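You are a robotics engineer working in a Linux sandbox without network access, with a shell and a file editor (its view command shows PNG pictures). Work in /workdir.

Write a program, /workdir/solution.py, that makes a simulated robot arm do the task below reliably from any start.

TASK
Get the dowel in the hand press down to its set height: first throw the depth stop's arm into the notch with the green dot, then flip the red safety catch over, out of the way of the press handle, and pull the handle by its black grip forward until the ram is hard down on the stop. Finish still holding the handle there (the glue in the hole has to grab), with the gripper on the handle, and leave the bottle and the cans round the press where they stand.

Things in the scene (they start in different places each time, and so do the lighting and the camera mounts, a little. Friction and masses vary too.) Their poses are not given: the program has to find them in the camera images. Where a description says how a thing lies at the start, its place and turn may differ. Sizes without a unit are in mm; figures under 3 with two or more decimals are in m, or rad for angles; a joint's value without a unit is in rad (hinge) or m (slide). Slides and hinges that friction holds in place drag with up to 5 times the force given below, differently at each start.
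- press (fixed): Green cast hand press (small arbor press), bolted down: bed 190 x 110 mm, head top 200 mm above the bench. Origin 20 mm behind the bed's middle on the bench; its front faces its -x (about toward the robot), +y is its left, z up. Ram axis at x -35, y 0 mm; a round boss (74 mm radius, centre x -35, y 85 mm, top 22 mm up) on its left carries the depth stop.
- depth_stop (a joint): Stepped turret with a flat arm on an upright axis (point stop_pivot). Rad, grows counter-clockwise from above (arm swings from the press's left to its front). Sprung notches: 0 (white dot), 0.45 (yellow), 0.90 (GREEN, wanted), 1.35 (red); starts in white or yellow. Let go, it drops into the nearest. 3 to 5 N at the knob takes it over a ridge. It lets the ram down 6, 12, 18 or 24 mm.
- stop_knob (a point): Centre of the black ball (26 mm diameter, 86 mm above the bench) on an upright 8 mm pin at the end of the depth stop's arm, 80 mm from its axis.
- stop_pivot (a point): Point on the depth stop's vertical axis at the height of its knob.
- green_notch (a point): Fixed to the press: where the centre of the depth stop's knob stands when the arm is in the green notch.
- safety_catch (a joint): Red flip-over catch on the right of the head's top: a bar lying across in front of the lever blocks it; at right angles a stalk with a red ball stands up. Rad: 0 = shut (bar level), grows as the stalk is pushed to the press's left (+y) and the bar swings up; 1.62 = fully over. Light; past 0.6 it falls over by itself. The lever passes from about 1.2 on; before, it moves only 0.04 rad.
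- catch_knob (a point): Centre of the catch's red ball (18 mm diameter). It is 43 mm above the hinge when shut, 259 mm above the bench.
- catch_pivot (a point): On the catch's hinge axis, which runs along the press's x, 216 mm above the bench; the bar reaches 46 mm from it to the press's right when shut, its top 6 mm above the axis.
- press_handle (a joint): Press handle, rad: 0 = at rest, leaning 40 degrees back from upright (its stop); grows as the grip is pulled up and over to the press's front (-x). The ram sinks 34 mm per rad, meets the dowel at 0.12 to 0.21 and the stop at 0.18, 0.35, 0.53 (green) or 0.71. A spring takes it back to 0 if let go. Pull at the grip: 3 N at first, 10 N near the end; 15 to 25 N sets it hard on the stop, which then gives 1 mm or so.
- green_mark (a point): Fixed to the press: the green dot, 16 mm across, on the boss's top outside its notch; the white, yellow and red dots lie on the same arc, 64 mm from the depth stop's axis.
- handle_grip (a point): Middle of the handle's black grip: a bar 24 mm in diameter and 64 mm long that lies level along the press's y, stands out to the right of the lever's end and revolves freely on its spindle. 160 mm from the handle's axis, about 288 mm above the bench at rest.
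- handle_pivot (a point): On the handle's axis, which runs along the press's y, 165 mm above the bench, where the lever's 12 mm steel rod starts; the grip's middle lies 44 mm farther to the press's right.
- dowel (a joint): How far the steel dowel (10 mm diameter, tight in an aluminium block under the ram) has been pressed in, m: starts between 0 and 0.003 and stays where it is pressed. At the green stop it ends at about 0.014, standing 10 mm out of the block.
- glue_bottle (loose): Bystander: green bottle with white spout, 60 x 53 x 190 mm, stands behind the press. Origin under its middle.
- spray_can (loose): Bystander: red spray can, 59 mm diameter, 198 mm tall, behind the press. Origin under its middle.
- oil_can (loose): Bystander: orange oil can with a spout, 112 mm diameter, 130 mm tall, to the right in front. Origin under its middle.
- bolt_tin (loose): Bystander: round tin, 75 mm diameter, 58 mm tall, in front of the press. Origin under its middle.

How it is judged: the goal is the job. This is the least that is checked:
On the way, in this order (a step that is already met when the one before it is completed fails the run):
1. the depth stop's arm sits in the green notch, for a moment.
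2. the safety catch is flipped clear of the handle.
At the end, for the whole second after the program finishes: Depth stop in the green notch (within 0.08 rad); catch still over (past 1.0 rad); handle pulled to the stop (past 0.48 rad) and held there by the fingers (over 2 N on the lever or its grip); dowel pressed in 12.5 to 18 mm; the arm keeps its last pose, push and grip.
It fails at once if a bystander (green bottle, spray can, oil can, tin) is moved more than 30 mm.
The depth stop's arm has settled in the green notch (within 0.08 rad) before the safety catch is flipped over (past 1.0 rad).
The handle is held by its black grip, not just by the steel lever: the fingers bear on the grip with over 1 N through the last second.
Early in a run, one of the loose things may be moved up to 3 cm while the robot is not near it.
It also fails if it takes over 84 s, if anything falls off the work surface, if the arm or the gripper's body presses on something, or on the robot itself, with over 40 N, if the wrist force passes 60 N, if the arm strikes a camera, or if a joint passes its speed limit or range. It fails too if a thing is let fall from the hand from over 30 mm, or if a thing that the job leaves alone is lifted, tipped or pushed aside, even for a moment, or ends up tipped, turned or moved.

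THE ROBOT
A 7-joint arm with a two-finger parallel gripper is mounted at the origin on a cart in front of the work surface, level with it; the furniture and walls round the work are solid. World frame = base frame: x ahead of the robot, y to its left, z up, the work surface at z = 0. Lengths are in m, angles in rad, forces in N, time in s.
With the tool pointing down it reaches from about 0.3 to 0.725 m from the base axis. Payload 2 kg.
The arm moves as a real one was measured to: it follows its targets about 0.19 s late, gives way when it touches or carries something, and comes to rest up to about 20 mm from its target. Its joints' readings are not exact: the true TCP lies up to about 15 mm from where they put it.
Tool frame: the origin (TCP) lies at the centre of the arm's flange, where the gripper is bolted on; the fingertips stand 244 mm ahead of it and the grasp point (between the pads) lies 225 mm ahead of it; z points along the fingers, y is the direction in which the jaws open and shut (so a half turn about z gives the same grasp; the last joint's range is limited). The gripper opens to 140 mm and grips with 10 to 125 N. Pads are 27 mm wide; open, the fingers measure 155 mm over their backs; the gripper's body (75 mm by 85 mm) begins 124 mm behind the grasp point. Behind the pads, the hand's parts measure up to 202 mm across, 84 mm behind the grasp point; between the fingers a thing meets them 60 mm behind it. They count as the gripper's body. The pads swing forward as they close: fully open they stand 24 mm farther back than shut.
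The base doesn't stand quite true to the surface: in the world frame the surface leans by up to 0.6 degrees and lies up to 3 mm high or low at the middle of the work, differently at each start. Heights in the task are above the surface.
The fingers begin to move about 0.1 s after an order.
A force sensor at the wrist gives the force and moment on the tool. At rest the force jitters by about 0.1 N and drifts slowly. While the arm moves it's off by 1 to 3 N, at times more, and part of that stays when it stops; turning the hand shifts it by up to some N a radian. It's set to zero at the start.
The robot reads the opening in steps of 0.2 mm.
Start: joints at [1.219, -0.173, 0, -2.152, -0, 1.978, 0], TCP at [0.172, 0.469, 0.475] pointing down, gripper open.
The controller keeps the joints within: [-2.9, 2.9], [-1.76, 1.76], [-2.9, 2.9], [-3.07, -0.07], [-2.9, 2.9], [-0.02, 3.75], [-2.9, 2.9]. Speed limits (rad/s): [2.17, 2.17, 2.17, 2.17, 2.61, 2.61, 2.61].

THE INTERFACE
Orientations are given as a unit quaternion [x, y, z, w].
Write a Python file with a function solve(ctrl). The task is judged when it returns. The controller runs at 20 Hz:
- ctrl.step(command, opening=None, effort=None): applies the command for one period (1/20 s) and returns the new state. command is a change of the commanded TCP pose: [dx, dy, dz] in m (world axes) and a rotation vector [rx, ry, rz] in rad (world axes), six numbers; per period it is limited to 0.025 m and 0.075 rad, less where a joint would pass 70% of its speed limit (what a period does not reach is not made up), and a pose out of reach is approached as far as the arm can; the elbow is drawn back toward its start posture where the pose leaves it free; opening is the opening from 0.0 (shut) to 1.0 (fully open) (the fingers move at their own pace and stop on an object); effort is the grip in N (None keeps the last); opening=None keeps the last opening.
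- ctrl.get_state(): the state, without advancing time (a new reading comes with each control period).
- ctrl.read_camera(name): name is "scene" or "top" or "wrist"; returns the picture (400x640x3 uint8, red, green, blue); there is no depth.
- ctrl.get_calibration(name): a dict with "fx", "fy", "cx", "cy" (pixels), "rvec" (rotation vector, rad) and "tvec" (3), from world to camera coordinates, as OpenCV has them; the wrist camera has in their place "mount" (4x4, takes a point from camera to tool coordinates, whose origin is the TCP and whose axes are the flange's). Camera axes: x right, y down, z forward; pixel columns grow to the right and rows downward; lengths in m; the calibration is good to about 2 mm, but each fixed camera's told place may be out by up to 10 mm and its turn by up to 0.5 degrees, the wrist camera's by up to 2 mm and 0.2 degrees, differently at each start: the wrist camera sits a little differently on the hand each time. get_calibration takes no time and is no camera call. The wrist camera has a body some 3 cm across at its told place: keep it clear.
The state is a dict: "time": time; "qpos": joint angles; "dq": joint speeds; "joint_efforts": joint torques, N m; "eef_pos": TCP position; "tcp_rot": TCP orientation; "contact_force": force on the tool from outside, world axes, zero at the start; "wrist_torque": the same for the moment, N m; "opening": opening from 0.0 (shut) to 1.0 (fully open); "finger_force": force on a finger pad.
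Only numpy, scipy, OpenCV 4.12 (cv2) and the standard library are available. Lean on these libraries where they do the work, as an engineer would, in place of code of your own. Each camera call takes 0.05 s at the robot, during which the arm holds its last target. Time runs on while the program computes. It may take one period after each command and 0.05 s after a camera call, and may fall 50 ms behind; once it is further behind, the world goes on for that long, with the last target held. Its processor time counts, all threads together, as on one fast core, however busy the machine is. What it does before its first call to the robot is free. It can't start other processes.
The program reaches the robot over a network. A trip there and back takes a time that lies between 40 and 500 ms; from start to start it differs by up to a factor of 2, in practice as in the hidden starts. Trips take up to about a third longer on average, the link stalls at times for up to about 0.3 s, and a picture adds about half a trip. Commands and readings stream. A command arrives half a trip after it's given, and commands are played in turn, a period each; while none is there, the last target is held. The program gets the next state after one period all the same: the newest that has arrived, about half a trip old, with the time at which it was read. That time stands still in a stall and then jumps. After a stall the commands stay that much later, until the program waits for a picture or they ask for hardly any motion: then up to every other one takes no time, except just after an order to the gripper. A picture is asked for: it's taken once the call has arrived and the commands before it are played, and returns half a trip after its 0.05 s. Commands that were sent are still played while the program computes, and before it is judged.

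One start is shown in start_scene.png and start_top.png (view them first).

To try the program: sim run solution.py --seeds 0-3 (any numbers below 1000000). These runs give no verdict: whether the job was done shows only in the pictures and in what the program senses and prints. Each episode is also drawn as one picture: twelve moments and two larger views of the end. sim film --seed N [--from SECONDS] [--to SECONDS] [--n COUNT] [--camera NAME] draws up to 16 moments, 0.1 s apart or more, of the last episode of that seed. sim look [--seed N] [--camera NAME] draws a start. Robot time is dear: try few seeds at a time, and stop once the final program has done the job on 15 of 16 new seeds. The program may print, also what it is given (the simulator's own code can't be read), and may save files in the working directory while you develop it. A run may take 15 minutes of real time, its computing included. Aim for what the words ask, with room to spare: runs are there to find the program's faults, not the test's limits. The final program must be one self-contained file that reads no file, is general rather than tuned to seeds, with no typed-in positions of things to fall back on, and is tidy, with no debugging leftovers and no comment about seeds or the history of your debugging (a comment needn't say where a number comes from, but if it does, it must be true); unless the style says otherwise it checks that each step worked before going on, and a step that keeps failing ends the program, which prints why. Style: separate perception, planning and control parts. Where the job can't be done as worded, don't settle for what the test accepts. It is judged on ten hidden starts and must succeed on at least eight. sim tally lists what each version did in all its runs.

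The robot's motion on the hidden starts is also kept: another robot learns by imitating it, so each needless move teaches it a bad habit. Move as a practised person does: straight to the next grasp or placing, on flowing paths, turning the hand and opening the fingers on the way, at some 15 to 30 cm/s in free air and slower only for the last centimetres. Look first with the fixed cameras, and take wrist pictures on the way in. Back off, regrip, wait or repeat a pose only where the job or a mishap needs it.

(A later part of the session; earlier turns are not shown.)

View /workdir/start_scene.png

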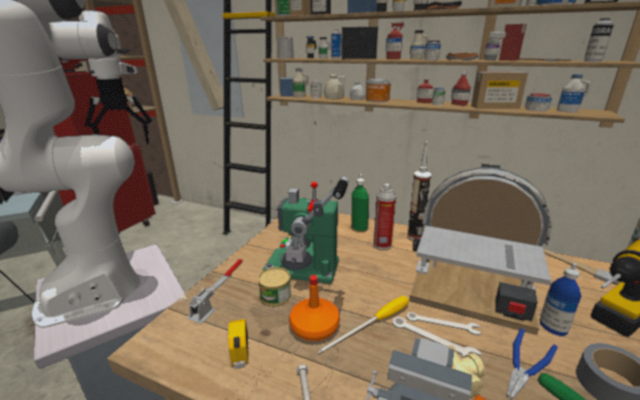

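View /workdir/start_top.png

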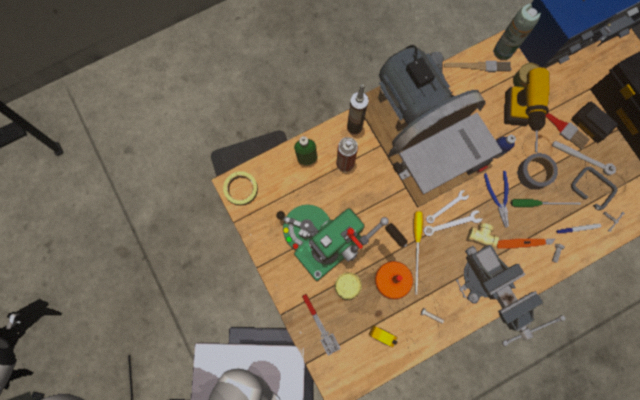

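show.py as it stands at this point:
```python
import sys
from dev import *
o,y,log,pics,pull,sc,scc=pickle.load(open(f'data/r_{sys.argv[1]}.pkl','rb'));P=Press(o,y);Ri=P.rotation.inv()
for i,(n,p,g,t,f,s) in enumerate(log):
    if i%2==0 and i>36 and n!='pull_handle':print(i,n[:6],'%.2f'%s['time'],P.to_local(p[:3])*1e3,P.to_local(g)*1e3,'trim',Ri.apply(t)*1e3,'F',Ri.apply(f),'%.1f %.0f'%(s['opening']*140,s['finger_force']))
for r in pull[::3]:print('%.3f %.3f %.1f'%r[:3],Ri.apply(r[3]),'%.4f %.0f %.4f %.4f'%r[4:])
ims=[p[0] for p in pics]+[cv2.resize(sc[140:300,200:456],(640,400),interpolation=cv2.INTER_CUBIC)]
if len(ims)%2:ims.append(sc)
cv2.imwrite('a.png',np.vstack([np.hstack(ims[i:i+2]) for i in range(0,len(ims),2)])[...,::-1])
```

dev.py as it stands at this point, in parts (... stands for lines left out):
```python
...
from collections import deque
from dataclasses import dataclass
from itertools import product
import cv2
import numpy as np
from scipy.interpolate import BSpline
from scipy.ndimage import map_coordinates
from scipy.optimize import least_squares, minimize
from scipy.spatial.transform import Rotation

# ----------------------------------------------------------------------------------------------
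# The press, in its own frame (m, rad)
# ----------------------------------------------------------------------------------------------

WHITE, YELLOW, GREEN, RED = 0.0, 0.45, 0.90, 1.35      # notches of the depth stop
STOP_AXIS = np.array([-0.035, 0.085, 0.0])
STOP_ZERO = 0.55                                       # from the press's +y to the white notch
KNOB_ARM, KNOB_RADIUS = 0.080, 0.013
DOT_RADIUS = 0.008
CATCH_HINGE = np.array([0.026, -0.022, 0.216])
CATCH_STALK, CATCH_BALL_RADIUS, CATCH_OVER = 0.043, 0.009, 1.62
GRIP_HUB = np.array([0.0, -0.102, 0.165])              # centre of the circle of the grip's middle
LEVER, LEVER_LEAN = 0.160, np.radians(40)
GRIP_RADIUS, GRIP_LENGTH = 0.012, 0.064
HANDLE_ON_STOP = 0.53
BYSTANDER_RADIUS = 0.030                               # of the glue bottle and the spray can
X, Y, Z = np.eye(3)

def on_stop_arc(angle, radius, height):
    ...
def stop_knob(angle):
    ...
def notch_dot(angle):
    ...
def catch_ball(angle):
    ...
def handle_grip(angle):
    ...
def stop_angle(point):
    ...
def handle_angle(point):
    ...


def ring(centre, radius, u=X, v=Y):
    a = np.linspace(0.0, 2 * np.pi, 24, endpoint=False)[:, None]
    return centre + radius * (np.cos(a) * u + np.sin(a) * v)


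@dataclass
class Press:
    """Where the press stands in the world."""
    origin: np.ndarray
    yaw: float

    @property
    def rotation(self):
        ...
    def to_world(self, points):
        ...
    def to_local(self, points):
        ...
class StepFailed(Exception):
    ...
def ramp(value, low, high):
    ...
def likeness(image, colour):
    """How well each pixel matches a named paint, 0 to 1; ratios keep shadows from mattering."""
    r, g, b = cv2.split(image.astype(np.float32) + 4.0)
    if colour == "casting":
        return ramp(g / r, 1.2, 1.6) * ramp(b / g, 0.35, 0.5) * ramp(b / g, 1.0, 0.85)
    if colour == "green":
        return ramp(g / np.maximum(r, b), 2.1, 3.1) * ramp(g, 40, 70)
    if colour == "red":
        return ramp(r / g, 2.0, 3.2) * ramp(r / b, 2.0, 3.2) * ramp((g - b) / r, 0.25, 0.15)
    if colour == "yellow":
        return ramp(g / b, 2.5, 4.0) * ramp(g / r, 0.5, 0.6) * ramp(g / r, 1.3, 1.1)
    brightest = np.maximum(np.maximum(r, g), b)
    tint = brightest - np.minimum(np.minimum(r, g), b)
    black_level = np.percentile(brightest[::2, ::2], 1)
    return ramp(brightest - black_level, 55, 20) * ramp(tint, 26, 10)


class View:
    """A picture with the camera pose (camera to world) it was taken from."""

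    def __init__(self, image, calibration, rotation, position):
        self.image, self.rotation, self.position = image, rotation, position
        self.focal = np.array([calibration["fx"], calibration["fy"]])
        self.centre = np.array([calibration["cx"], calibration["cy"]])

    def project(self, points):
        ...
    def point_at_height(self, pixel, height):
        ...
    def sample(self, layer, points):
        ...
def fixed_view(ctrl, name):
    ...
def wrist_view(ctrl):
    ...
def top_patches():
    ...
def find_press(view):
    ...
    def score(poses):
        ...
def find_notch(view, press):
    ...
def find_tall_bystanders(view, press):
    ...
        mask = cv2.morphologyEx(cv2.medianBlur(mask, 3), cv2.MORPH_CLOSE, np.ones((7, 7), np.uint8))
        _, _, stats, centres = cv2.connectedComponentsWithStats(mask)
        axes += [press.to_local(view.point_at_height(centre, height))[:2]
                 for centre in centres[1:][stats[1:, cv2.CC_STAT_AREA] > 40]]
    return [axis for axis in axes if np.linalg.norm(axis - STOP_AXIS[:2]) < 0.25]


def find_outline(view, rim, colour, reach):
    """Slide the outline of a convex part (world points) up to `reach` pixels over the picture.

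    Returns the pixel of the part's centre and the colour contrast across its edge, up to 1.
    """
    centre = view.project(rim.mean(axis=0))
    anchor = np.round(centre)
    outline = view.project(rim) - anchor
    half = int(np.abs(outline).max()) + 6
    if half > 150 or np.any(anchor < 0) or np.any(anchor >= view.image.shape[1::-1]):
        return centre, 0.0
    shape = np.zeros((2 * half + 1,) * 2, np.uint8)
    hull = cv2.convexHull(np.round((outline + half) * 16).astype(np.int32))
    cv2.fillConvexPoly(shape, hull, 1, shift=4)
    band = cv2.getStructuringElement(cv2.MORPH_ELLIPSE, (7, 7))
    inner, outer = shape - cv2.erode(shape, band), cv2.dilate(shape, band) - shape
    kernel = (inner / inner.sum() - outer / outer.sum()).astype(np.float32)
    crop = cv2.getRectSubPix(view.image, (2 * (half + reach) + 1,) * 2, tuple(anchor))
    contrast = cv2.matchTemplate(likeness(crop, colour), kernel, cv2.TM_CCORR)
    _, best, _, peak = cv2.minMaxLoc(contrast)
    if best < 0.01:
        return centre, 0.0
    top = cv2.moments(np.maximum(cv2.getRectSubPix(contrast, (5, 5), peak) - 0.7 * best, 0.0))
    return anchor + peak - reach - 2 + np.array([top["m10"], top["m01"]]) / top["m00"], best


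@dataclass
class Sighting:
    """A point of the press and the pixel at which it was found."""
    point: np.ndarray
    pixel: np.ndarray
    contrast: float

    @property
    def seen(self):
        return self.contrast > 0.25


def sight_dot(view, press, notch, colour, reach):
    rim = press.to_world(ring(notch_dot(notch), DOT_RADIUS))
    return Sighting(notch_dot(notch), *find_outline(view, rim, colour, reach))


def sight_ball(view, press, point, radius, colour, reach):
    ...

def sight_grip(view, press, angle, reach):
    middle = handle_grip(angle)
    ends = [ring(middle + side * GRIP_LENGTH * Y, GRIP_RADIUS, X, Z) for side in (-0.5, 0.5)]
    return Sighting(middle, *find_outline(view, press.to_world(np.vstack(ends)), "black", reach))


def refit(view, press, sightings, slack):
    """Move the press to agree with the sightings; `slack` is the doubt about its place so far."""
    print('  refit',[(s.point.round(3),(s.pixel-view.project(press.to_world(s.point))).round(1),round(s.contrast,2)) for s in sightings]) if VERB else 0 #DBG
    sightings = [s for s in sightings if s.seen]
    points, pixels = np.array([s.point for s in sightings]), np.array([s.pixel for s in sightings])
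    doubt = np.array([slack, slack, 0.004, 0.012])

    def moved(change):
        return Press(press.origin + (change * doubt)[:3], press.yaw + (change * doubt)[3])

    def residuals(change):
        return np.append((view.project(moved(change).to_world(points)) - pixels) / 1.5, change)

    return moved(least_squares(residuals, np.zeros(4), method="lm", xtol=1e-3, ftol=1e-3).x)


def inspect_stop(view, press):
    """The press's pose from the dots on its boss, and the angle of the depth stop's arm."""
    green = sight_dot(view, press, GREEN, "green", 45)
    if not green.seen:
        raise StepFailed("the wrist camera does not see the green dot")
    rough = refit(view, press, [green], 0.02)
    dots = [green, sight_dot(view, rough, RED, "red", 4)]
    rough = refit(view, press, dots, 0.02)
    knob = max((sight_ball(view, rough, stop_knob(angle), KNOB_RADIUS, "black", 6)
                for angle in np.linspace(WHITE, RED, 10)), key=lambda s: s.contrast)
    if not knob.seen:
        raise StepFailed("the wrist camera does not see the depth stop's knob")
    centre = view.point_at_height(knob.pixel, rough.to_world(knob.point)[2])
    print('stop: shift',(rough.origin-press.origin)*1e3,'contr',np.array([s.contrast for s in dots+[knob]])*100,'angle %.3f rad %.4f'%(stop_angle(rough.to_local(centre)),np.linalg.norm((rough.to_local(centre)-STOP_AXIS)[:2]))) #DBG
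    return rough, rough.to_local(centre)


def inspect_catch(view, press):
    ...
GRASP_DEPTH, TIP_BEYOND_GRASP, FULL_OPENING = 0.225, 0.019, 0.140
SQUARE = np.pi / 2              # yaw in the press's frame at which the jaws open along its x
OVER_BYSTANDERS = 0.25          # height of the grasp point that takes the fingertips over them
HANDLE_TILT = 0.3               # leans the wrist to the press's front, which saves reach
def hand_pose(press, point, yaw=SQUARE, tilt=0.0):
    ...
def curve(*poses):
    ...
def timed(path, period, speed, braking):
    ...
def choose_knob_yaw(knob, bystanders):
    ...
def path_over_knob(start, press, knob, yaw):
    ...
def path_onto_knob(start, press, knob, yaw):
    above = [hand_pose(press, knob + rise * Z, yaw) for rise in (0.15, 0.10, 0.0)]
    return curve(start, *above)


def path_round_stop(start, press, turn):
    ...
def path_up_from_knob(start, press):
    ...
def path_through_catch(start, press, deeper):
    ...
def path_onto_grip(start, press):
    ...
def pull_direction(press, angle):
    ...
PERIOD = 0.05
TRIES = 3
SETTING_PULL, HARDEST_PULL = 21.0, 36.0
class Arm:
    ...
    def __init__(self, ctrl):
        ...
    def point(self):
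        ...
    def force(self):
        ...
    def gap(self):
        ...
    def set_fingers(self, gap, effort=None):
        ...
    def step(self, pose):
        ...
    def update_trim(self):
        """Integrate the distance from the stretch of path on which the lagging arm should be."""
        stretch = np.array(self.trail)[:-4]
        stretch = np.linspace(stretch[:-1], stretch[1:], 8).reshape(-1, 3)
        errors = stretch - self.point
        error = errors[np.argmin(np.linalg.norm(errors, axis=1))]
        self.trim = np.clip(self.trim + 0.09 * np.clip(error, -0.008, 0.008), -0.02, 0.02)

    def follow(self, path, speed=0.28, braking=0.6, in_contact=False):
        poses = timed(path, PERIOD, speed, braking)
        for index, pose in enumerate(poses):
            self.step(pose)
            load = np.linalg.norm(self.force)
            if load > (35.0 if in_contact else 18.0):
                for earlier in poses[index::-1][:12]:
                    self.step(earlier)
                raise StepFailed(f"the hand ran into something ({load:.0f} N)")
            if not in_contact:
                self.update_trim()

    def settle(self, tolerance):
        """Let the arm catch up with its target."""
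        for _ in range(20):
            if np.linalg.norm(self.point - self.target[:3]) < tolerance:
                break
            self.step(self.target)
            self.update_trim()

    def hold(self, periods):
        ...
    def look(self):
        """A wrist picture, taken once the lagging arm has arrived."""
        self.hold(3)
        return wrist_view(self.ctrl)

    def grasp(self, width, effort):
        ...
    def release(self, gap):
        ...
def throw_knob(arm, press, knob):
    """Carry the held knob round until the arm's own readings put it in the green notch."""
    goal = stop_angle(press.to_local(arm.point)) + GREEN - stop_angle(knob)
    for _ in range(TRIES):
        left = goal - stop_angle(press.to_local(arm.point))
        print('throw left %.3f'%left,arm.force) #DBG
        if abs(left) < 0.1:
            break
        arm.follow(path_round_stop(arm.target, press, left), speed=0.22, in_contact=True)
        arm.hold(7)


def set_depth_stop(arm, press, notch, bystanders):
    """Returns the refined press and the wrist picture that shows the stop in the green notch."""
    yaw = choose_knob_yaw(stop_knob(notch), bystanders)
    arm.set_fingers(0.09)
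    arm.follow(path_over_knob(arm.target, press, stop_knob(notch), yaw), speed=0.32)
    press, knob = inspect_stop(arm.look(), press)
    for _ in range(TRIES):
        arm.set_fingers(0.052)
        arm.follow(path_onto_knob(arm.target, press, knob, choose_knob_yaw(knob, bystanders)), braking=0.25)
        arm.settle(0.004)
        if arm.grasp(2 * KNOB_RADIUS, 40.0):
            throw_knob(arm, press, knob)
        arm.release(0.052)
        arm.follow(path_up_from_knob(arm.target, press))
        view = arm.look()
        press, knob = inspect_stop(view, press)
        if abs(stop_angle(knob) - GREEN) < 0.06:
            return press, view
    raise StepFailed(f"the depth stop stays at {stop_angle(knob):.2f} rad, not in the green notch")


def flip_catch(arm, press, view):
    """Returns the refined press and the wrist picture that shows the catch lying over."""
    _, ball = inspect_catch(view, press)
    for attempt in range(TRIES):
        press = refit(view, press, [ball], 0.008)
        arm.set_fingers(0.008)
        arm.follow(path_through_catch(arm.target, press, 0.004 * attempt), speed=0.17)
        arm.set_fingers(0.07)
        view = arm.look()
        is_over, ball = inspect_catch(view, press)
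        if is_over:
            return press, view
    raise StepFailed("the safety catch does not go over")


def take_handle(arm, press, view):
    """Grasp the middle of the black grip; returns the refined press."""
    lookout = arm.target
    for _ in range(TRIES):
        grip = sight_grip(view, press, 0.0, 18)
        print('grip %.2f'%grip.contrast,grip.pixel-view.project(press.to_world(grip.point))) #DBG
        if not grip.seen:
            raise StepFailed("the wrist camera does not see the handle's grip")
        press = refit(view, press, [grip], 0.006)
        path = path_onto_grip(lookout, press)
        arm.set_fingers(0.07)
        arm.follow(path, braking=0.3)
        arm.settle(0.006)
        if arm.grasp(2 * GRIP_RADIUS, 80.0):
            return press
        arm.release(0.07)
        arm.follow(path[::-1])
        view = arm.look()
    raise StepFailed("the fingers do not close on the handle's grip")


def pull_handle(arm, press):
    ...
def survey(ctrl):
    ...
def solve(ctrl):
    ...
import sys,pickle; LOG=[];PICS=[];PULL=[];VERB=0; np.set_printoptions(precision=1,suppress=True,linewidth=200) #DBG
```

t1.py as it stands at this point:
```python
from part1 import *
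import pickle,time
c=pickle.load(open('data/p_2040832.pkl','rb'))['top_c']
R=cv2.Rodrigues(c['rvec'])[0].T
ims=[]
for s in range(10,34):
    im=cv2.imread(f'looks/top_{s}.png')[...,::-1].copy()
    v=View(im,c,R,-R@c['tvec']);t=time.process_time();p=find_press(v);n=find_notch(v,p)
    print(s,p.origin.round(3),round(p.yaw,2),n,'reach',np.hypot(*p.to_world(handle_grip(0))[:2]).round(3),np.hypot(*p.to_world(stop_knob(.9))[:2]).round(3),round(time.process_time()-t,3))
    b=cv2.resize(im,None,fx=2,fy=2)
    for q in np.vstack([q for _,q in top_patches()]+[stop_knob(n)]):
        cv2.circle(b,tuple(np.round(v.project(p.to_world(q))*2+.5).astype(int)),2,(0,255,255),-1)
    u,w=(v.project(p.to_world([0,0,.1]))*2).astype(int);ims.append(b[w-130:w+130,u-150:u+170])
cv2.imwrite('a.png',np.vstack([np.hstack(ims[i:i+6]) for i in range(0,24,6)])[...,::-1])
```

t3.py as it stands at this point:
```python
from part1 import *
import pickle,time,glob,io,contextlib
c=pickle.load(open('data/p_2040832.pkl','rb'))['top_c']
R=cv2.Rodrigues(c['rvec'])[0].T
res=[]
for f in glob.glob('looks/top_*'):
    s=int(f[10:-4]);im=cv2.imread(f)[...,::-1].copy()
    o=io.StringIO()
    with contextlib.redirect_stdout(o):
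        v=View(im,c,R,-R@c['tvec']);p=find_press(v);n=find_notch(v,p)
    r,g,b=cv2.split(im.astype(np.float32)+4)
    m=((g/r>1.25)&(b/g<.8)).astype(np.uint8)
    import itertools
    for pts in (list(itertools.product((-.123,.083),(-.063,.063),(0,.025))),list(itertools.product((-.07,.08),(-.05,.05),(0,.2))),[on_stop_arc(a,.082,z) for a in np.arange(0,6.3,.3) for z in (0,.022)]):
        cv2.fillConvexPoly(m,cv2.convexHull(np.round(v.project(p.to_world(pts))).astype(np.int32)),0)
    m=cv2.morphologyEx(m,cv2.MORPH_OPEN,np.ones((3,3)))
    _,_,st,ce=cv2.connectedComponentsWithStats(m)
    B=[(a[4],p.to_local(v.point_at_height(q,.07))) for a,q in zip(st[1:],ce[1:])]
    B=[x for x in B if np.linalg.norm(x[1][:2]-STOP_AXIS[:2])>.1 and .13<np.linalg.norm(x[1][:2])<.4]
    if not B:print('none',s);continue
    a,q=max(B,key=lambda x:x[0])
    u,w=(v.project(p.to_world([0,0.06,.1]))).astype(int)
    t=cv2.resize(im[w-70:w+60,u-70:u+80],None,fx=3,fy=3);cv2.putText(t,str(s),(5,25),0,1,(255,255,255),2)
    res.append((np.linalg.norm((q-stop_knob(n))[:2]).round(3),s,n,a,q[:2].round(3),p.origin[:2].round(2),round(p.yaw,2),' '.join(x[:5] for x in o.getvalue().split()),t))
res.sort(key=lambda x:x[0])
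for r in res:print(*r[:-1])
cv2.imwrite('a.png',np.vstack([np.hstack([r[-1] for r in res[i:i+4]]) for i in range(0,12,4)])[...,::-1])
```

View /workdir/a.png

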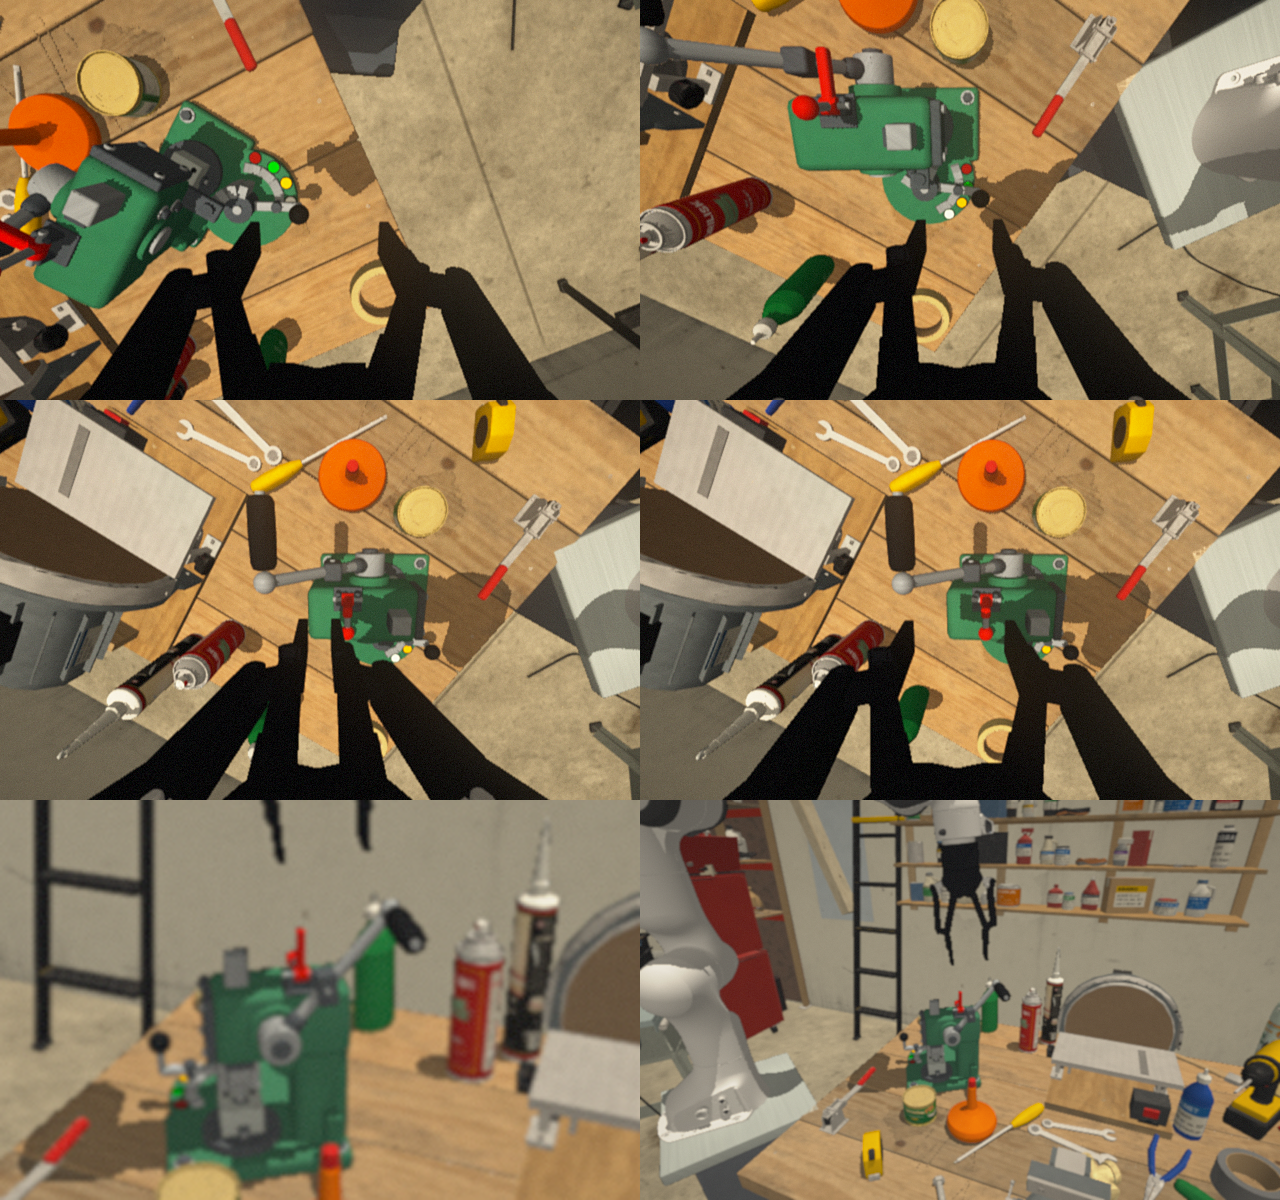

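```bash
cd /workdir; python3 - <<'E'
s=open('dev.py').read()
a=s.index("    brightest = np.maximum(np.maximum");b=s.index("\n\nclass View")
s=s[:a]+"    return ramp(np.log(np.maximum(np.maximum(r, g), b)), np.log(150), np.log(25))\n"+s[b:]
open('dev.py','w').write(s)
E
sed -i 's/np.log(150), np.log(25))/5.0, 3.2)/' dev.py
cat > t4.py <<'E'
from dev import *
import glob
def feats(v,P,n,over=False):
    r=sight_dot(v,P,RED,'red',30);Q=refit(v,P,[r],.02) if r.seen else P
    return dict(r=r,g=sight_dot(v,Q,GREEN,'green',5),y=sight_dot(v,Q,YELLOW,'yellow',5),k=sight_ball(v,Q,stop_knob(n),.013,'black',8),c=sight_ball(v,Q,catch_ball(1.62*over),.009,'red',14),h=sight_grip(v,Q,0,18))
def rep(v,P,F):
    print('  cam',P.to_local(v.position)*1e3,*[f"{k}{(P.to_local(v.point_at_height(s.pixel,s.point[2]))-s.point)[:2]*1e3}({s.contrast:.2f})" for k,s in F.items() if s.contrast>.2])
for f in sorted(glob.glob('data/e_*')):
    o,y,n,log,pics,c=pickle.load(open(f,'rb'));P=Press(o,y);M=c['mount'];print(f)
    for i,(im,a,b,im2,s,_) in enumerate(pics):
        for I,S in((im2,s),(im,b)):
            Rm=Rotation.from_quat(S['tcp_rot']).as_matrix();v=View(I,c,Rm@M[:3,:3],S['eef_pos']+Rm@M[:3,3])
            if i==0 and I is im2:P=refit(v,P,[feats(v,P,n)['r']],.03)
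            rep(v,P,feats(v,P,n) if i<3 else dict(h=sight_grip(v,P,0,25)))
o,y,log,pics,*_=pickle.load(open('data/r_1979330.pkl','rb'));P=Press(o,y);print()
for i,p in enumerate(pics):
    v=View(*p);rep(v,P,feats(v,P,.9*(i>0),i>1))
E
python3 t4.py
```

```text
data/e_453.pkl
  cam [-178.9  121.8  359.8] r[-0.3 -0.1](0.95) g[0.6 0.1](0.93) y[1.3 0.8](0.95) k[3.3 1.8](0.56)
  cam [-180.7  120.6  359.5] r[ 3.7 -4.5](0.90) g[ 5.3 -3.2](0.89) y[ 7.3 -3.4](0.90) k[ 7.6 -3.6](0.44)
  cam [-145.8   26.7  357.3] r[-0.4  1.1](0.85) g[1.  1.7](0.87) y[1.3 1.5](0.88)
  cam [-146.1   30.2  355.8] r[-0.9  1.6](0.87) g[-1.7  1.9](0.94) y[-2.8  3.3](0.91) k[-1.9  4.4](0.30)
  cam [-107.1   -1.   490.5] r[-0.7 -0.8](0.74) g[-0.7 -0.7](0.88) y[1.1 0.6](0.88) k[0.1 0.4](0.32) c[ 0.7 -5.8](0.84)
  cam [-107.6   -1.7  485.9] r[5.2 0.1](0.85) g[6.  1.8](0.92) y[5.9 4.3](0.95) k[6.9 7. ](0.35) c[-7.2 -6.7](0.29)
  cam [  -1.7 -130.   509.3] h[-2.5 -5.1](0.62)
  cam [ -11.3 -129.7  508.4] h[ 14.1 -18.7](0.39)
  cam [  -7.4 -173.3  546.6] h[-2.5 -2.5](0.43)
  cam [  -5.  -174.9  547.4] h[ 5.9 -4.5](0.53)
data/e_585.pkl
  cam [-159.1   57.8  356.2] r[-0. -0.](0.90) g[0.7 0.2](0.94) y[1.3 1.2](0.44) k[0.9 2.6](0.70)
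  cam [-162.2   54.9  357.9] r[ 6.  -1.6](0.86) g[ 6.4 -0.2](0.89) y[8.  0.6](0.45) k[6.7 1.3](0.67)
  cam [-128.9   18.6  354.7] r[-0.6  0.2](0.91) g[-0.5  1.5](0.90) y[0.5 0.5](0.54) k[-0.8  3. ](0.65)
  cam [-128.2   20.7  353.9] r[-1.6 -3. ](0.93) g[-1.8 -2.1](0.90) y[-3. -1.](0.50) k[-3.5  0.3](0.68)
  cam [-90.7 -11.1 488.9] r[ 0.5 -2.6](0.84) g[ 1.6 -2. ](0.87) y[ 2.6 -2.9](0.35) k[1.1 0.2](0.48) c[  2.  -11.3](0.87)
  cam [-91.5 -11.8 483.4] r[ 4.9 -2. ](0.90) g[5.4 0.4](0.91) y[5.1 0.5](0.36) k[4.1 3.4](0.48) c[ -6.4 -11.6](0.25)
  cam [  15.3 -141.6  509.6] h[-1.3 -8.8](0.61)
  cam [   7.4 -144.1  509.1] h[ 13.1 -18.3](0.40)
  cam [  10.7 -181.3  544.3] h[-1.2 -5.1](0.71)
  cam [  15.6 -180.6  546.3] h[ 4.5 -8.2](0.76)

  cam [-179.8  127.6  452.1] r[1.8 4.6](0.80) g[3.8 5.9](0.94) y[4.9 6. ](0.94) k[5.3 6.6](0.45)
  cam [-94.3 -13.3 496.1] r[-2.9  3. ](0.75) g[-0.2  3.2](0.32) y[-1.1  3.6](0.88) k[-1.3  5. ](0.40) c[-0.1  0.3](0.80)
  cam [  15.4 -109.8  562.2] y[-0.4  4.6](0.84) k[-0.9  5.9](0.35) c[-4.1  1. ](0.46) h[-3.9  0.3](0.42)
  cam [  15.  -109.8  560.6] y[-0.5  5.1](0.82) k[-1.   5.8](0.41) c[-4.3  0.9](0.59) h[-4.2  0.5](0.41)
```

```bash
cd /workdir; cat > ed.py <<'E'
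s=open('dev.py').read()
def rep(a,b):
    global s
    assert s.count(a)==1,(a,s.count(a)); s=s.replace(a,b)
def block(a,b,new):
    global s
    i=s.index(a);j=s.index(b,i);s=s[:i]+new+s[j:]
def save(): open('dev.py','w').write(s)
E
python3 - <<'E'
from ed import *
rep("STOP_ZERO = 0.55     ","STOP_ZERO = np.pi / 6")
rep("[0.026, -0.022, 0.216]","[0.026, -0.024, 0.216]");rep("-0.102, 0.165","-0.104, 0.165")
block("def find_outline","@dataclass\nclass Sighting",'''def find_outline(view, rim, colour, reach):
    """Slide the outline of a convex part (world points) up to `reach` pixels over the picture.

    Returns the pixel of the part's centre and the share of the outline that lies on an edge.
    """
    centre = view.project(rim.mean(axis=0))
    hull = cv2.convexHull((view.project(rim) - centre).astype(np.float32))[:, 0]
    half = int(np.abs(hull).max()) + reach + 4
    if half > 150 or np.any(centre < 0) or np.any(centre >= view.image.shape[1::-1]):
        return centre, 0.0
    hull = np.vstack([hull, hull[0]])
    around = np.append(0.0, np.cumsum(np.linalg.norm(np.diff(hull, axis=0), axis=1)))
    stations = np.linspace(0.0, around[-1], 32, endpoint=False)
    outline = np.column_stack([np.interp(stations, around, column) for column in hull.T])
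    outward = (np.roll(outline, -1, axis=0) - np.roll(outline, 1, axis=0))[:, ::-1] * [1.0, -1.0]
    outward *= 1.5 / np.linalg.norm(outward, axis=1, keepdims=True)
    layer = likeness(cv2.getRectSubPix(view.image, (2 * half + 1,) * 2, tuple(centre)), colour)
    inside, outside = (np.array([cv2.getRectSubPix(layer, (2 * reach + 1,) * 2, tuple(point + half))
                                 for point in side]) for side in (outline - outward, outline + outward))
    match = np.tanh((inside - outside) / 0.2).mean(axis=0)
    _, best, _, peak = cv2.minMaxLoc(match)
    if best < 0.01:
        return centre, 0.0
    top = cv2.moments(np.maximum(cv2.getRectSubPix(match, (7, 7), peak) - 0.85 * best, 0.0))
    return centre + peak - reach - 3 + np.array([top["m10"], top["m01"]]) / top["m00"], best


''')
rep("self.contrast > 0.25","self.contrast > 0.55")
block("    green = sight_dot","    knob = max(",'''    def sight_dots(guess):
        return [sight_dot(view, guess, notch, 4) for notch in DOT_COLOURS]

    leads = [sight_dot(view, press, notch, 40) for notch in DOT_COLOURS]
    guesses = [shifted_onto(view, press, lead) for lead in leads if lead.seen]
    dots = max(map(sight_dots, guesses), key=lambda dots: sum(s.contrast for s in dots), default=[])
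    if not any(dot.seen for dot in dots):
        raise StepFailed("the wrist camera does not see the dots of the depth stop")
    rough = refit(view, press, dots, 0.02)
''')
rep('''def sight_dot(view, press, notch, colour, reach)''','''def sight_dot(view, press, notch, reach)''')
rep("*find_outline(view, rim, colour, reach))\n\n\ndef sight_ball","*find_outline(view, rim, DOT_COLOURS[notch], reach))\n\n\ndef sight_ball")
rep("DOT_RADIUS = 0.008\n",'DOT_RADIUS = 0.008\nDOT_COLOURS = {YELLOW: "yellow", GREEN: "green", RED: "red"}\n')
rep("def refit(",'''def shifted_onto(view, press, sighting):
    """The press, slid over the bench until the sighted point falls on its pixel."""
    expected = press.to_world(sighting.point)
    return Press(press.origin + view.point_at_height(sighting.pixel, expected[2]) - expected, press.yaw)


def refit(''')
rep("refit(view, press, [ball], 0.008)","shifted_onto(view, press, ball)")
rep("refit(view, press, [grip], 0.006)","shifted_onto(view, press, grip)")
rep("in_contact=False):\n","in_contact=False, gap_on_arrival=None):\n")
rep("enumerate(poses):\n","enumerate(poses):\n            if gap_on_arrival is not None and index == max(len(poses) - 6, 0):\n                self.set_fingers(gap_on_arrival)\n")
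rep("speed=0.17)\n        arm.set_fingers(0.07)","speed=0.17, gap_on_arrival=0.07)")
rep("        arm.set_fingers(0.07)\n        arm.follow(path,","        arm.follow(path,")
rep('''"""Let the arm catch up with its target."""''','''"""Let the arm catch up: to `tolerance` sideways, less closely along the long pads."""''')
rep("            if np.linalg.norm(self.point - self.target[:3]) < tolerance:","            error = self.point - self.target[:3]\n            if np.linalg.norm(error[:2]) < tolerance and abs(error[2]) < 0.014:")
rep("(0.15, 0.10, 0.0)]","(0.15, 0.10, -0.004)]")
rep("self.hold(3)","self.hold(4)")
block("    for _ in range(TRIES):\n        left","\n\ndef set_depth",'''
    def left():
        return goal - stop_angle(press.to_local(arm.point))

    for _ in range(TRIES):
        arm.follow(path_round_stop(arm.target, press, left()), speed=0.22, in_contact=True)
        for _ in range(12):
            if abs(left()) < 0.15:
                return
            arm.hold(1)
        print('throw again %.3f'%left(),arm.force) #DBG
''')
rep("        view = arm.look()\n        is_over","        print('  at ball',min((press.to_local(l[2]) for l in LOG[-30:]),key=lambda q:np.linalg.norm(q-[.026,-.040,.264]))*1e3) #DBG\n        view = arm.look()\n        is_over")
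save()
E
sed -i 's/contrast/match/g' dev.py
sed -i "s/contrast>.2/match>.3/;s/contrast/match/g;s/RED,'red'/RED/;s/GREEN,'green'/GREEN/;s/YELLOW,'yellow'/YELLOW/" t4.py; python3 t4.py
cat > t5.py <<'E'
from dev import *
import glob,io,contextlib,part1
c=pickle.load(open('data/p_2040832.pkl','rb'))['top_c'];R=cv2.Rodrigues(c['rvec'])[0].T;out=[]
for f in sorted(glob.glob('looks/top_*')):
    im=cv2.imread(f)[...,::-1].copy();o=io.StringIO()
    with contextlib.redirect_stdout(o):
        v=View(im,c,R,-R@c['tvec']);p=find_press(v);n=find_notch(v,p);p0=part1.find_press(v);n0=part1.find_notch(v,p0)
        b=find_tall_bystanders(v,p);choose_knob_yaw(stop_knob(n),b)
    w=o.getvalue().split();out.append((float(w[1]),float(w[3])-float(w[4]),float(w[5]),n0,n,p.yaw-p0.yaw))
    if float(w[-1])<.06 or float(w[-3])>0:print(f,n,' '.join(w[12:]))
out=np.array(out);np.set_printoptions(precision=2)
for n in(0,.45):print(out[out[:,3]==n].min(0),out[out[:,3]==n].max(0))
E
python3 t5.py; sim run dev.py --seeds 1 && python3 show.py 1979330 | tail -45
```

View /workdir/a.png

```text
data/e_453.pkl
  cam [-179.3  123.3  359.8] r[ 0.1 -0.1](1.00) g[0.2 0.7](1.00) y[0.5 1.2](1.00) k[0.7 2.1](1.00)
  cam [-181.1  122.1  359.5] r[ 4.2 -4.4](1.00) g[ 4.9 -3.7](1.00) y[ 5.5 -3.3](1.00) k[ 5.4 -2.1](0.86)
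  cam [-146.2   28.3  357.3] r[-0.4  0.7](1.00) g[-0.2  1.5](1.00) y[-0.  2.](1.00) k[  7.  -10.5](0.31)
  cam [-146.5   31.7  355.8] r[-1.3  1.4](1.00) g[-2.5  1.9](1.00) y[-3.8  3.1](1.00) k[-5.5  5.2](0.41)
  cam [-107.5    0.6  490.4] r[-1. -1.](1.00) g[-0.4 -0.3](1.00) y[-0.4 -0.1](1.00) k[-0.6  1.2](0.55) c[ 0.2 -2.5](1.00)
  cam [-108.    -0.1  485.9] r[4.9 0.3](1.00) g[4.9 2. ](1.00) y[5.  3.6](1.00) k[5.6 6.7](0.62) c[15.5 -3.7](0.38)
  cam [  -2.1 -128.4  509.3] h[-2.9 -1.6](0.94)
  cam [ -11.7 -128.1  508.4] h[ 13.6 -19. ](0.83)
  cam [  -7.8 -171.7  546.6] h[-3.1  1.9](0.90)
  cam [  -5.4 -173.3  547.4] h[ 5.6 -1.1](0.96)
data/e_585.pkl
  cam [-159.8   59.7  356.2] r[-0. -0.](1.00) g[-0.3  1.2](1.00) y[-0.7  0.7](0.62) k[-0.9  2.3](1.00)
  cam [-162.9   56.8  357.9] r[ 5.7 -0.5](1.00) g[6.  0.5](1.00) y[ 5.5 -0.3](0.62) k[5.  1.5](1.00)
  cam [-129.6   20.5  354.7] r[-1.1  0. ](1.00) g[-1.   1.4](1.00) y[-1.9 -0. ](0.75) k[-2.4  3. ](1.00)
  cam [-128.8   22.6  353.9] r[-1.7 -2.9](1.00) g[-2.8 -1.6](1.00) y[-5.  -1.9](0.72) k[-5.7 -0. ](1.00)
  cam [-91.4  -9.2 488.9] r[ 0.2 -2.7](1.00) g[ 0.2 -2.1](1.00) y[-0.9 -4.2](0.63) k[-1.2 -0.7](0.79) c[ 1.  -7.3](1.00)
  cam [-92.1  -9.9 483.4] r[ 4.4 -1.5](1.00) g[3.9 0.2](1.00) y[ 2.5 -1.1](0.67) k[1.6 3.2](0.72) c[-7.4 -7.9](0.47)
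  cam [  14.7 -139.6  509.6] h[-1.8 -5. ](0.90)
  cam [   6.8 -142.1  509.1] h[ 12.6 -19.1](0.79)
  cam [  10.  -179.4  544.3] h[-2.1 -1.3](0.99)
  cam [  15.  -178.7  546.3] h[ 3.9 -4.7](1.00)

  cam [-179.8  127.6  452.1] r[2.6 3.4](1.00) g[3.1 3.7](1.00) y[3.5 4.4](1.00) k[3.6 5.2](0.99)
  cam [-94.3 -13.3 496.1] r[-1.8  1.8](1.00) g[-1.3  0.1](0.59) y[-1.4  3. ](1.00) k[-2.4  3.1](0.98) c[0.2 2.3](1.00)
  cam [  15.4 -109.8  562.2] y[-1.4  4.2](1.00) k[-2.4  4.5](0.98) c[-5.5  3.3](0.91) h[-4.1  2.3](0.95)
  cam [  15.  -109.8  560.6] y[-1.3  3.7](1.00) k[-2.2  3.9](0.99) c[-4.1  3.3](0.97) h[-4.3  2.8](0.93)
looks/top_11.png 0.0 byst [[ 7.1 218.2] [129.1 121.2]] turn 0.05 room 0.054
looks/top_12.png 0.45 byst [[-76.3 211.9] [ 31.3 200. ]] turn 0.2 room 0.035
looks/top_2.png 0.0 byst [[-97.2 216.9] [-17.4 212.6]] turn 1.0 room 0.011
looks/top_39.png 0.45 byst [[-78.4 205. ] [ 42.1 204.3]] turn 0.2 room 0.028
looks/top_48.png 0.45 byst [[-100.7 206.2] [ 79.1 156.5]] turn 0.45 room 0.025
looks/top_50.png 0.45 byst [[-109. 240.3] [ -22.4 287.3]] turn 0.55 room 0.06
looks/top_52.png 0.45 byst [[-77.9 216.4] [ 29.1 256.5]] turn 0.2 room 0.039
looks/top_61.png 0.0 byst [[-32.4 292.7] [118.4 219.1]] turn 0.05 room 0.06
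looks/top_70.png 0.45 byst [[-107.6 197.8] [ 29.1 201.9]] turn 0.55 room 0.017
looks/top_87.png 0.45 byst [[-78.4 203.1] [ 4.8 205.3]] turn 0.15 room 0.026
looks/top_92.png 0.0 byst [[ 16. 204. ] [101. 189.3]] turn 0.0 room 0.054
looks/top_96.png 0.0 byst [[ -9.3 240.1] [ 88.7 196.8]] turn 0.3 room 0.058
looks/top_97.png 0.0 byst [[-43.5 289.6] [ 60. 240. ]] turn 0.15 room 0.06
[ 0.71  0.41  0.77  0.    0.   -0.01] [0.94 0.94 0.96 0.   0.   0.02]
[ 0.74 -0.95  0.    0.45  0.45  0.  ] [ 0.93 -0.49  0.47  0.45  0.45  0.02]
seed 1: ran (19.95 s)
  peaks (forces smoothed over 0.04 s; joint_speed as a share of its limit): {'wrist_N': 25.65, 'joint_speed': 0.45}
  printed:
    topscore 0.9368228316307068
    notch 0.9512837 0.035460785 0.9748846
    byst [] turn 0.0 room 0.06
    stop: shift [ 17.  -23.4   0.5] contr [100.  100.  100.   99.4] angle -0.020 rad 0.0801
    byst [] turn 0.0 room 0.06
    grasp gap 0.0233 ff 42.7 [-2.5  3.   4.6] err [1.2 4.2 6. ]
    stop: shift [-4.8 -1.2  0.1] contr [100.   63.7 100.   98.5] angle 0.891 rad 0.0806
    catch: shut 1.00 over 0.00 [array([ 0.5, -0.5]), array([ 0., -0.])]
      at ball [ 28.7 -36.2 263.1]
    catch: shut 0.60 over 0.99 [array([ 4.7, -8.3]), array([2.4, 1.1])]
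    grip 0.94 [ 5.2 -0.5]
    grasp gap 0.0221 ff 78.5 [-3.2  2.5  1.3] err [-0.  0.  1.]
    Holding the handle on the stop at 0.54 rad with 25 N.
    t_end 17.0083
    after 1s 23.794244193203486 0.021888
    data/r_1979330.pkl
seed 1 drawn, picture: /workdir/pics/film_8_1.png
1 run
234 follow 12.81 [ 101.4 -104.   292.4] [  78.8 -108.5  338.9] trim [-5.7 -1.9  3.2] F [ 0.3 -0.8  1.3] 70.0 0
236 follow 12.91 [ 103.5 -104.   285.5] [  81.3 -109.5  324.4] trim [-4.5 -1.   3.6] F [1.1 0.3 0.8] 70.0 0
238 follow 13.01 [ 104.8 -104.   281.3] [  84.6 -108.   309.6] trim [-3.3 -0.3  4.1] F [ 1.  -0.5  1.1] 70.0 0
240 follow 13.11 [ 105.2 -104.   279.9] [  88.3 -106.3  297.1] trim [-1.8  0.1  4.7] F [0.5 0.9 0.4] 70.0 0
242 settle 13.21 [ 105.2 -104.   279.9] [  91.9 -104.6  288.1] trim [-0.3  0.2  5.3] F [0.8 0.6 0.9] 70.0 0
244 settle 13.31 [ 105.2 -104.   279.9] [  94.9 -103.3  282.8] trim [1.3 0.2 5.8] F [1.2 1.  0.3] 70.0 0
246 settle 13.41 [ 105.2 -104.   279.9] [  96.6 -102.6  280.3] trim [2.8 0.1 6.3] F [1.1 0.2 0.3] 70.0 0
248 settle 13.51 [ 105.2 -104.   279.9] [  97.1 -102.2  279.9] trim [ 4.2 -0.2  6.7] F [0.7 0.7 1.1] 70.0 0
250 settle 13.61 [ 105.2 -104.   279.9] [  97.4 -102.1  280. ] trim [ 5.7 -0.6  6.7] F [1.  0.6 0.9] 70.0 0
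252 settle 13.71 [ 105.2 -104.   279.9] [  97.6 -102.   280.2] trim [ 7.1 -0.9  6.7] F [0.8 0.5 0.6] 70.0 0
254 settle 13.81 [ 105.2 -104.   279.9] [  98.1 -102.   280.9] trim [ 8.4 -1.3  6.6] F [1.  0.6 0.4] 70.0 0
256 settle 13.91 [ 105.2 -104.   279.9] [  99.1 -102.2  281.5] trim [ 9.7 -1.6  6.4] F [0.8 0.6 0.4] 70.0 0
258 grasp 14.01 [ 105.2 -104.   279.9] [ 100.3 -102.5  281.9] trim [10.7 -1.9  6.1] F [ 0.5 -0.1 -0. ] 70.0 0
260 grasp 14.11 [ 105.2 -104.   279.9] [ 101.7 -102.9  281.8] trim [10.7 -1.9  6.1] F [ 0.4 -0.2  0.3] 70.0 0
262 grasp 14.21 [ 105.2 -104.   279.9] [ 103.1 -103.3  281.5] trim [10.7 -1.9  6.1] F [0.4 0.  0.3] 70.0 0
264 grasp 14.31 [ 105.2 -104.   279.9] [ 104.4 -103.7  281.1] trim [10.7 -1.9  6.1] F [ 0.4 -0.1  0.1] 49.7 0
266 grasp 14.41 [ 105.2 -104.   279.9] [ 105.1 -104.   280.6] trim [10.7 -1.9  6.1] F [ 0.1 -0.2 -0. ] 24.9 0
268 grasp 14.51 [ 105.2 -104.   279.9] [ 105.2 -104.   280.9] trim [10.7 -1.9  6.1] F [-4.   0.8  1.3] 22.1 78
320 hold 17.11 [ -23. -104.  324.] [  26.9 -103.2  316.3] trim [ 8.4 -0.7 -0.2] F [22.5 -0.3 -9.8] 21.9 79
322 hold 17.21 [ -23. -104.  324.] [  26.9 -103.1  316.3] trim [ 8.4 -0.7 -0.2] F [21.8 -0.2 -9.7] 21.9 79
324 hold 17.31 [ -23. -104.  324.] [  26.9 -103.1  316.3] trim [ 8.4 -0.7 -0.2] F [21.8 -0.2 -9.7] 21.9 79
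326 hold 17.41 [ -23. -104.  324.] [  26.9 -103.1  316.3] trim [ 8.4 -0.7 -0.2] F [21.7 -0.3 -9.7] 21.9 79
328 hold 17.51 [ -23. -104.  324.] [  26.9 -103.1  316.3] trim [ 8.4 -0.7 -0.2] F [21.8 -0.3 -9.7] 21.9 79
330 hold 17.61 [ -23. -104.  324.] [  26.9 -103.1  316.3] trim [ 8.4 -0.7 -0.2] F [21.6 -0.3 -9.5] 21.9 79
332 hold 17.71 [ -23. -104.  324.] [  26.9 -103.1  316.3] trim [ 8.4 -0.7 -0.2] F [21.8 -0.4 -9.6] 21.9 79
334 hold 17.81 [ -23. -104.  324.] [  26.9 -103.1  316.3] trim [ 8.4 -0.7 -0.2] F [21.9 -0.3 -9.4] 21.9 79
336 hold 17.91 [ -23. -104.  324.] [  26.9 -103.1  316.3] trim [ 8.4 -0.7 -0.2] F [21.9 -0.3 -9.5] 21.9 79
338 hold 18.01 [ -23. -104.  324.] [  26.9 -103.1  316.3] trim [ 8.4 -0.7 -0.2] F [21.8 -0.2 -9.6] 21.9 79
0.000 0.000 -3.9 [-1.   0.8 -1.2] 0.0221 78 0.1600 -0.1040
0.036 -0.000 -4.1 [-0.8  0.6 -1. ] 0.0221 79 0.1600 -0.1040
0.120 -0.000 -4.0 [-0.7  0.6 -0.8] 0.0221 79 0.1600 -0.1040
0.210 0.000 -1.7 [-1.5  1.2 -1.8] 0.0221 78 0.1601 -0.1041
0.300 0.003 4.5 [-1.8  0.9 -2.2] 0.0219 78 0.1602 -0.1041
0.385 0.030 5.8 [-1.9  1.7 -2.4] 0.0219 78 0.1601 -0.1041
0.464 0.102 5.7 [-1.4  1.5 -2.1] 0.0219 78 0.1601 -0.1040
0.544 0.185 10.4 [-1.4  0.4 -2.5] 0.0219 79 0.1599 -0.1038
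0.600 0.245 10.5 [-1.3  0.6 -2.6] 0.0219 79 0.1599 -0.1037
0.653 0.306 10.6 [-1.1  0.4 -2.6] 0.0219 79 0.1599 -0.1036
0.707 0.365 11.3 [-0.8  0.1 -2.2] 0.0219 79 0.1598 -0.1035
0.757 0.418 11.3 [-0.8  0.6 -2.9] 0.0219 79 0.1598 -0.1034
0.808 0.466 11.7 [-0.8  0.9 -3.3] 0.0219 79 0.1598 -0.1033
0.856 0.511 12.0 [-0.7  0.5 -3.9] 0.0219 79 0.1598 -0.1033
0.891 0.544 21.3 [-1.1 -0.1 -7.1] 0.0219 79 0.1598 -0.1032
0.890 0.544 23.2 [-1.1 -0.1 -7. ] 0.0219 79 0.1598 -0.1032
0.874 0.545 24.9 [-1.2 -0.1 -7.4] 0.0219 78 0.1598 -0.1031
```

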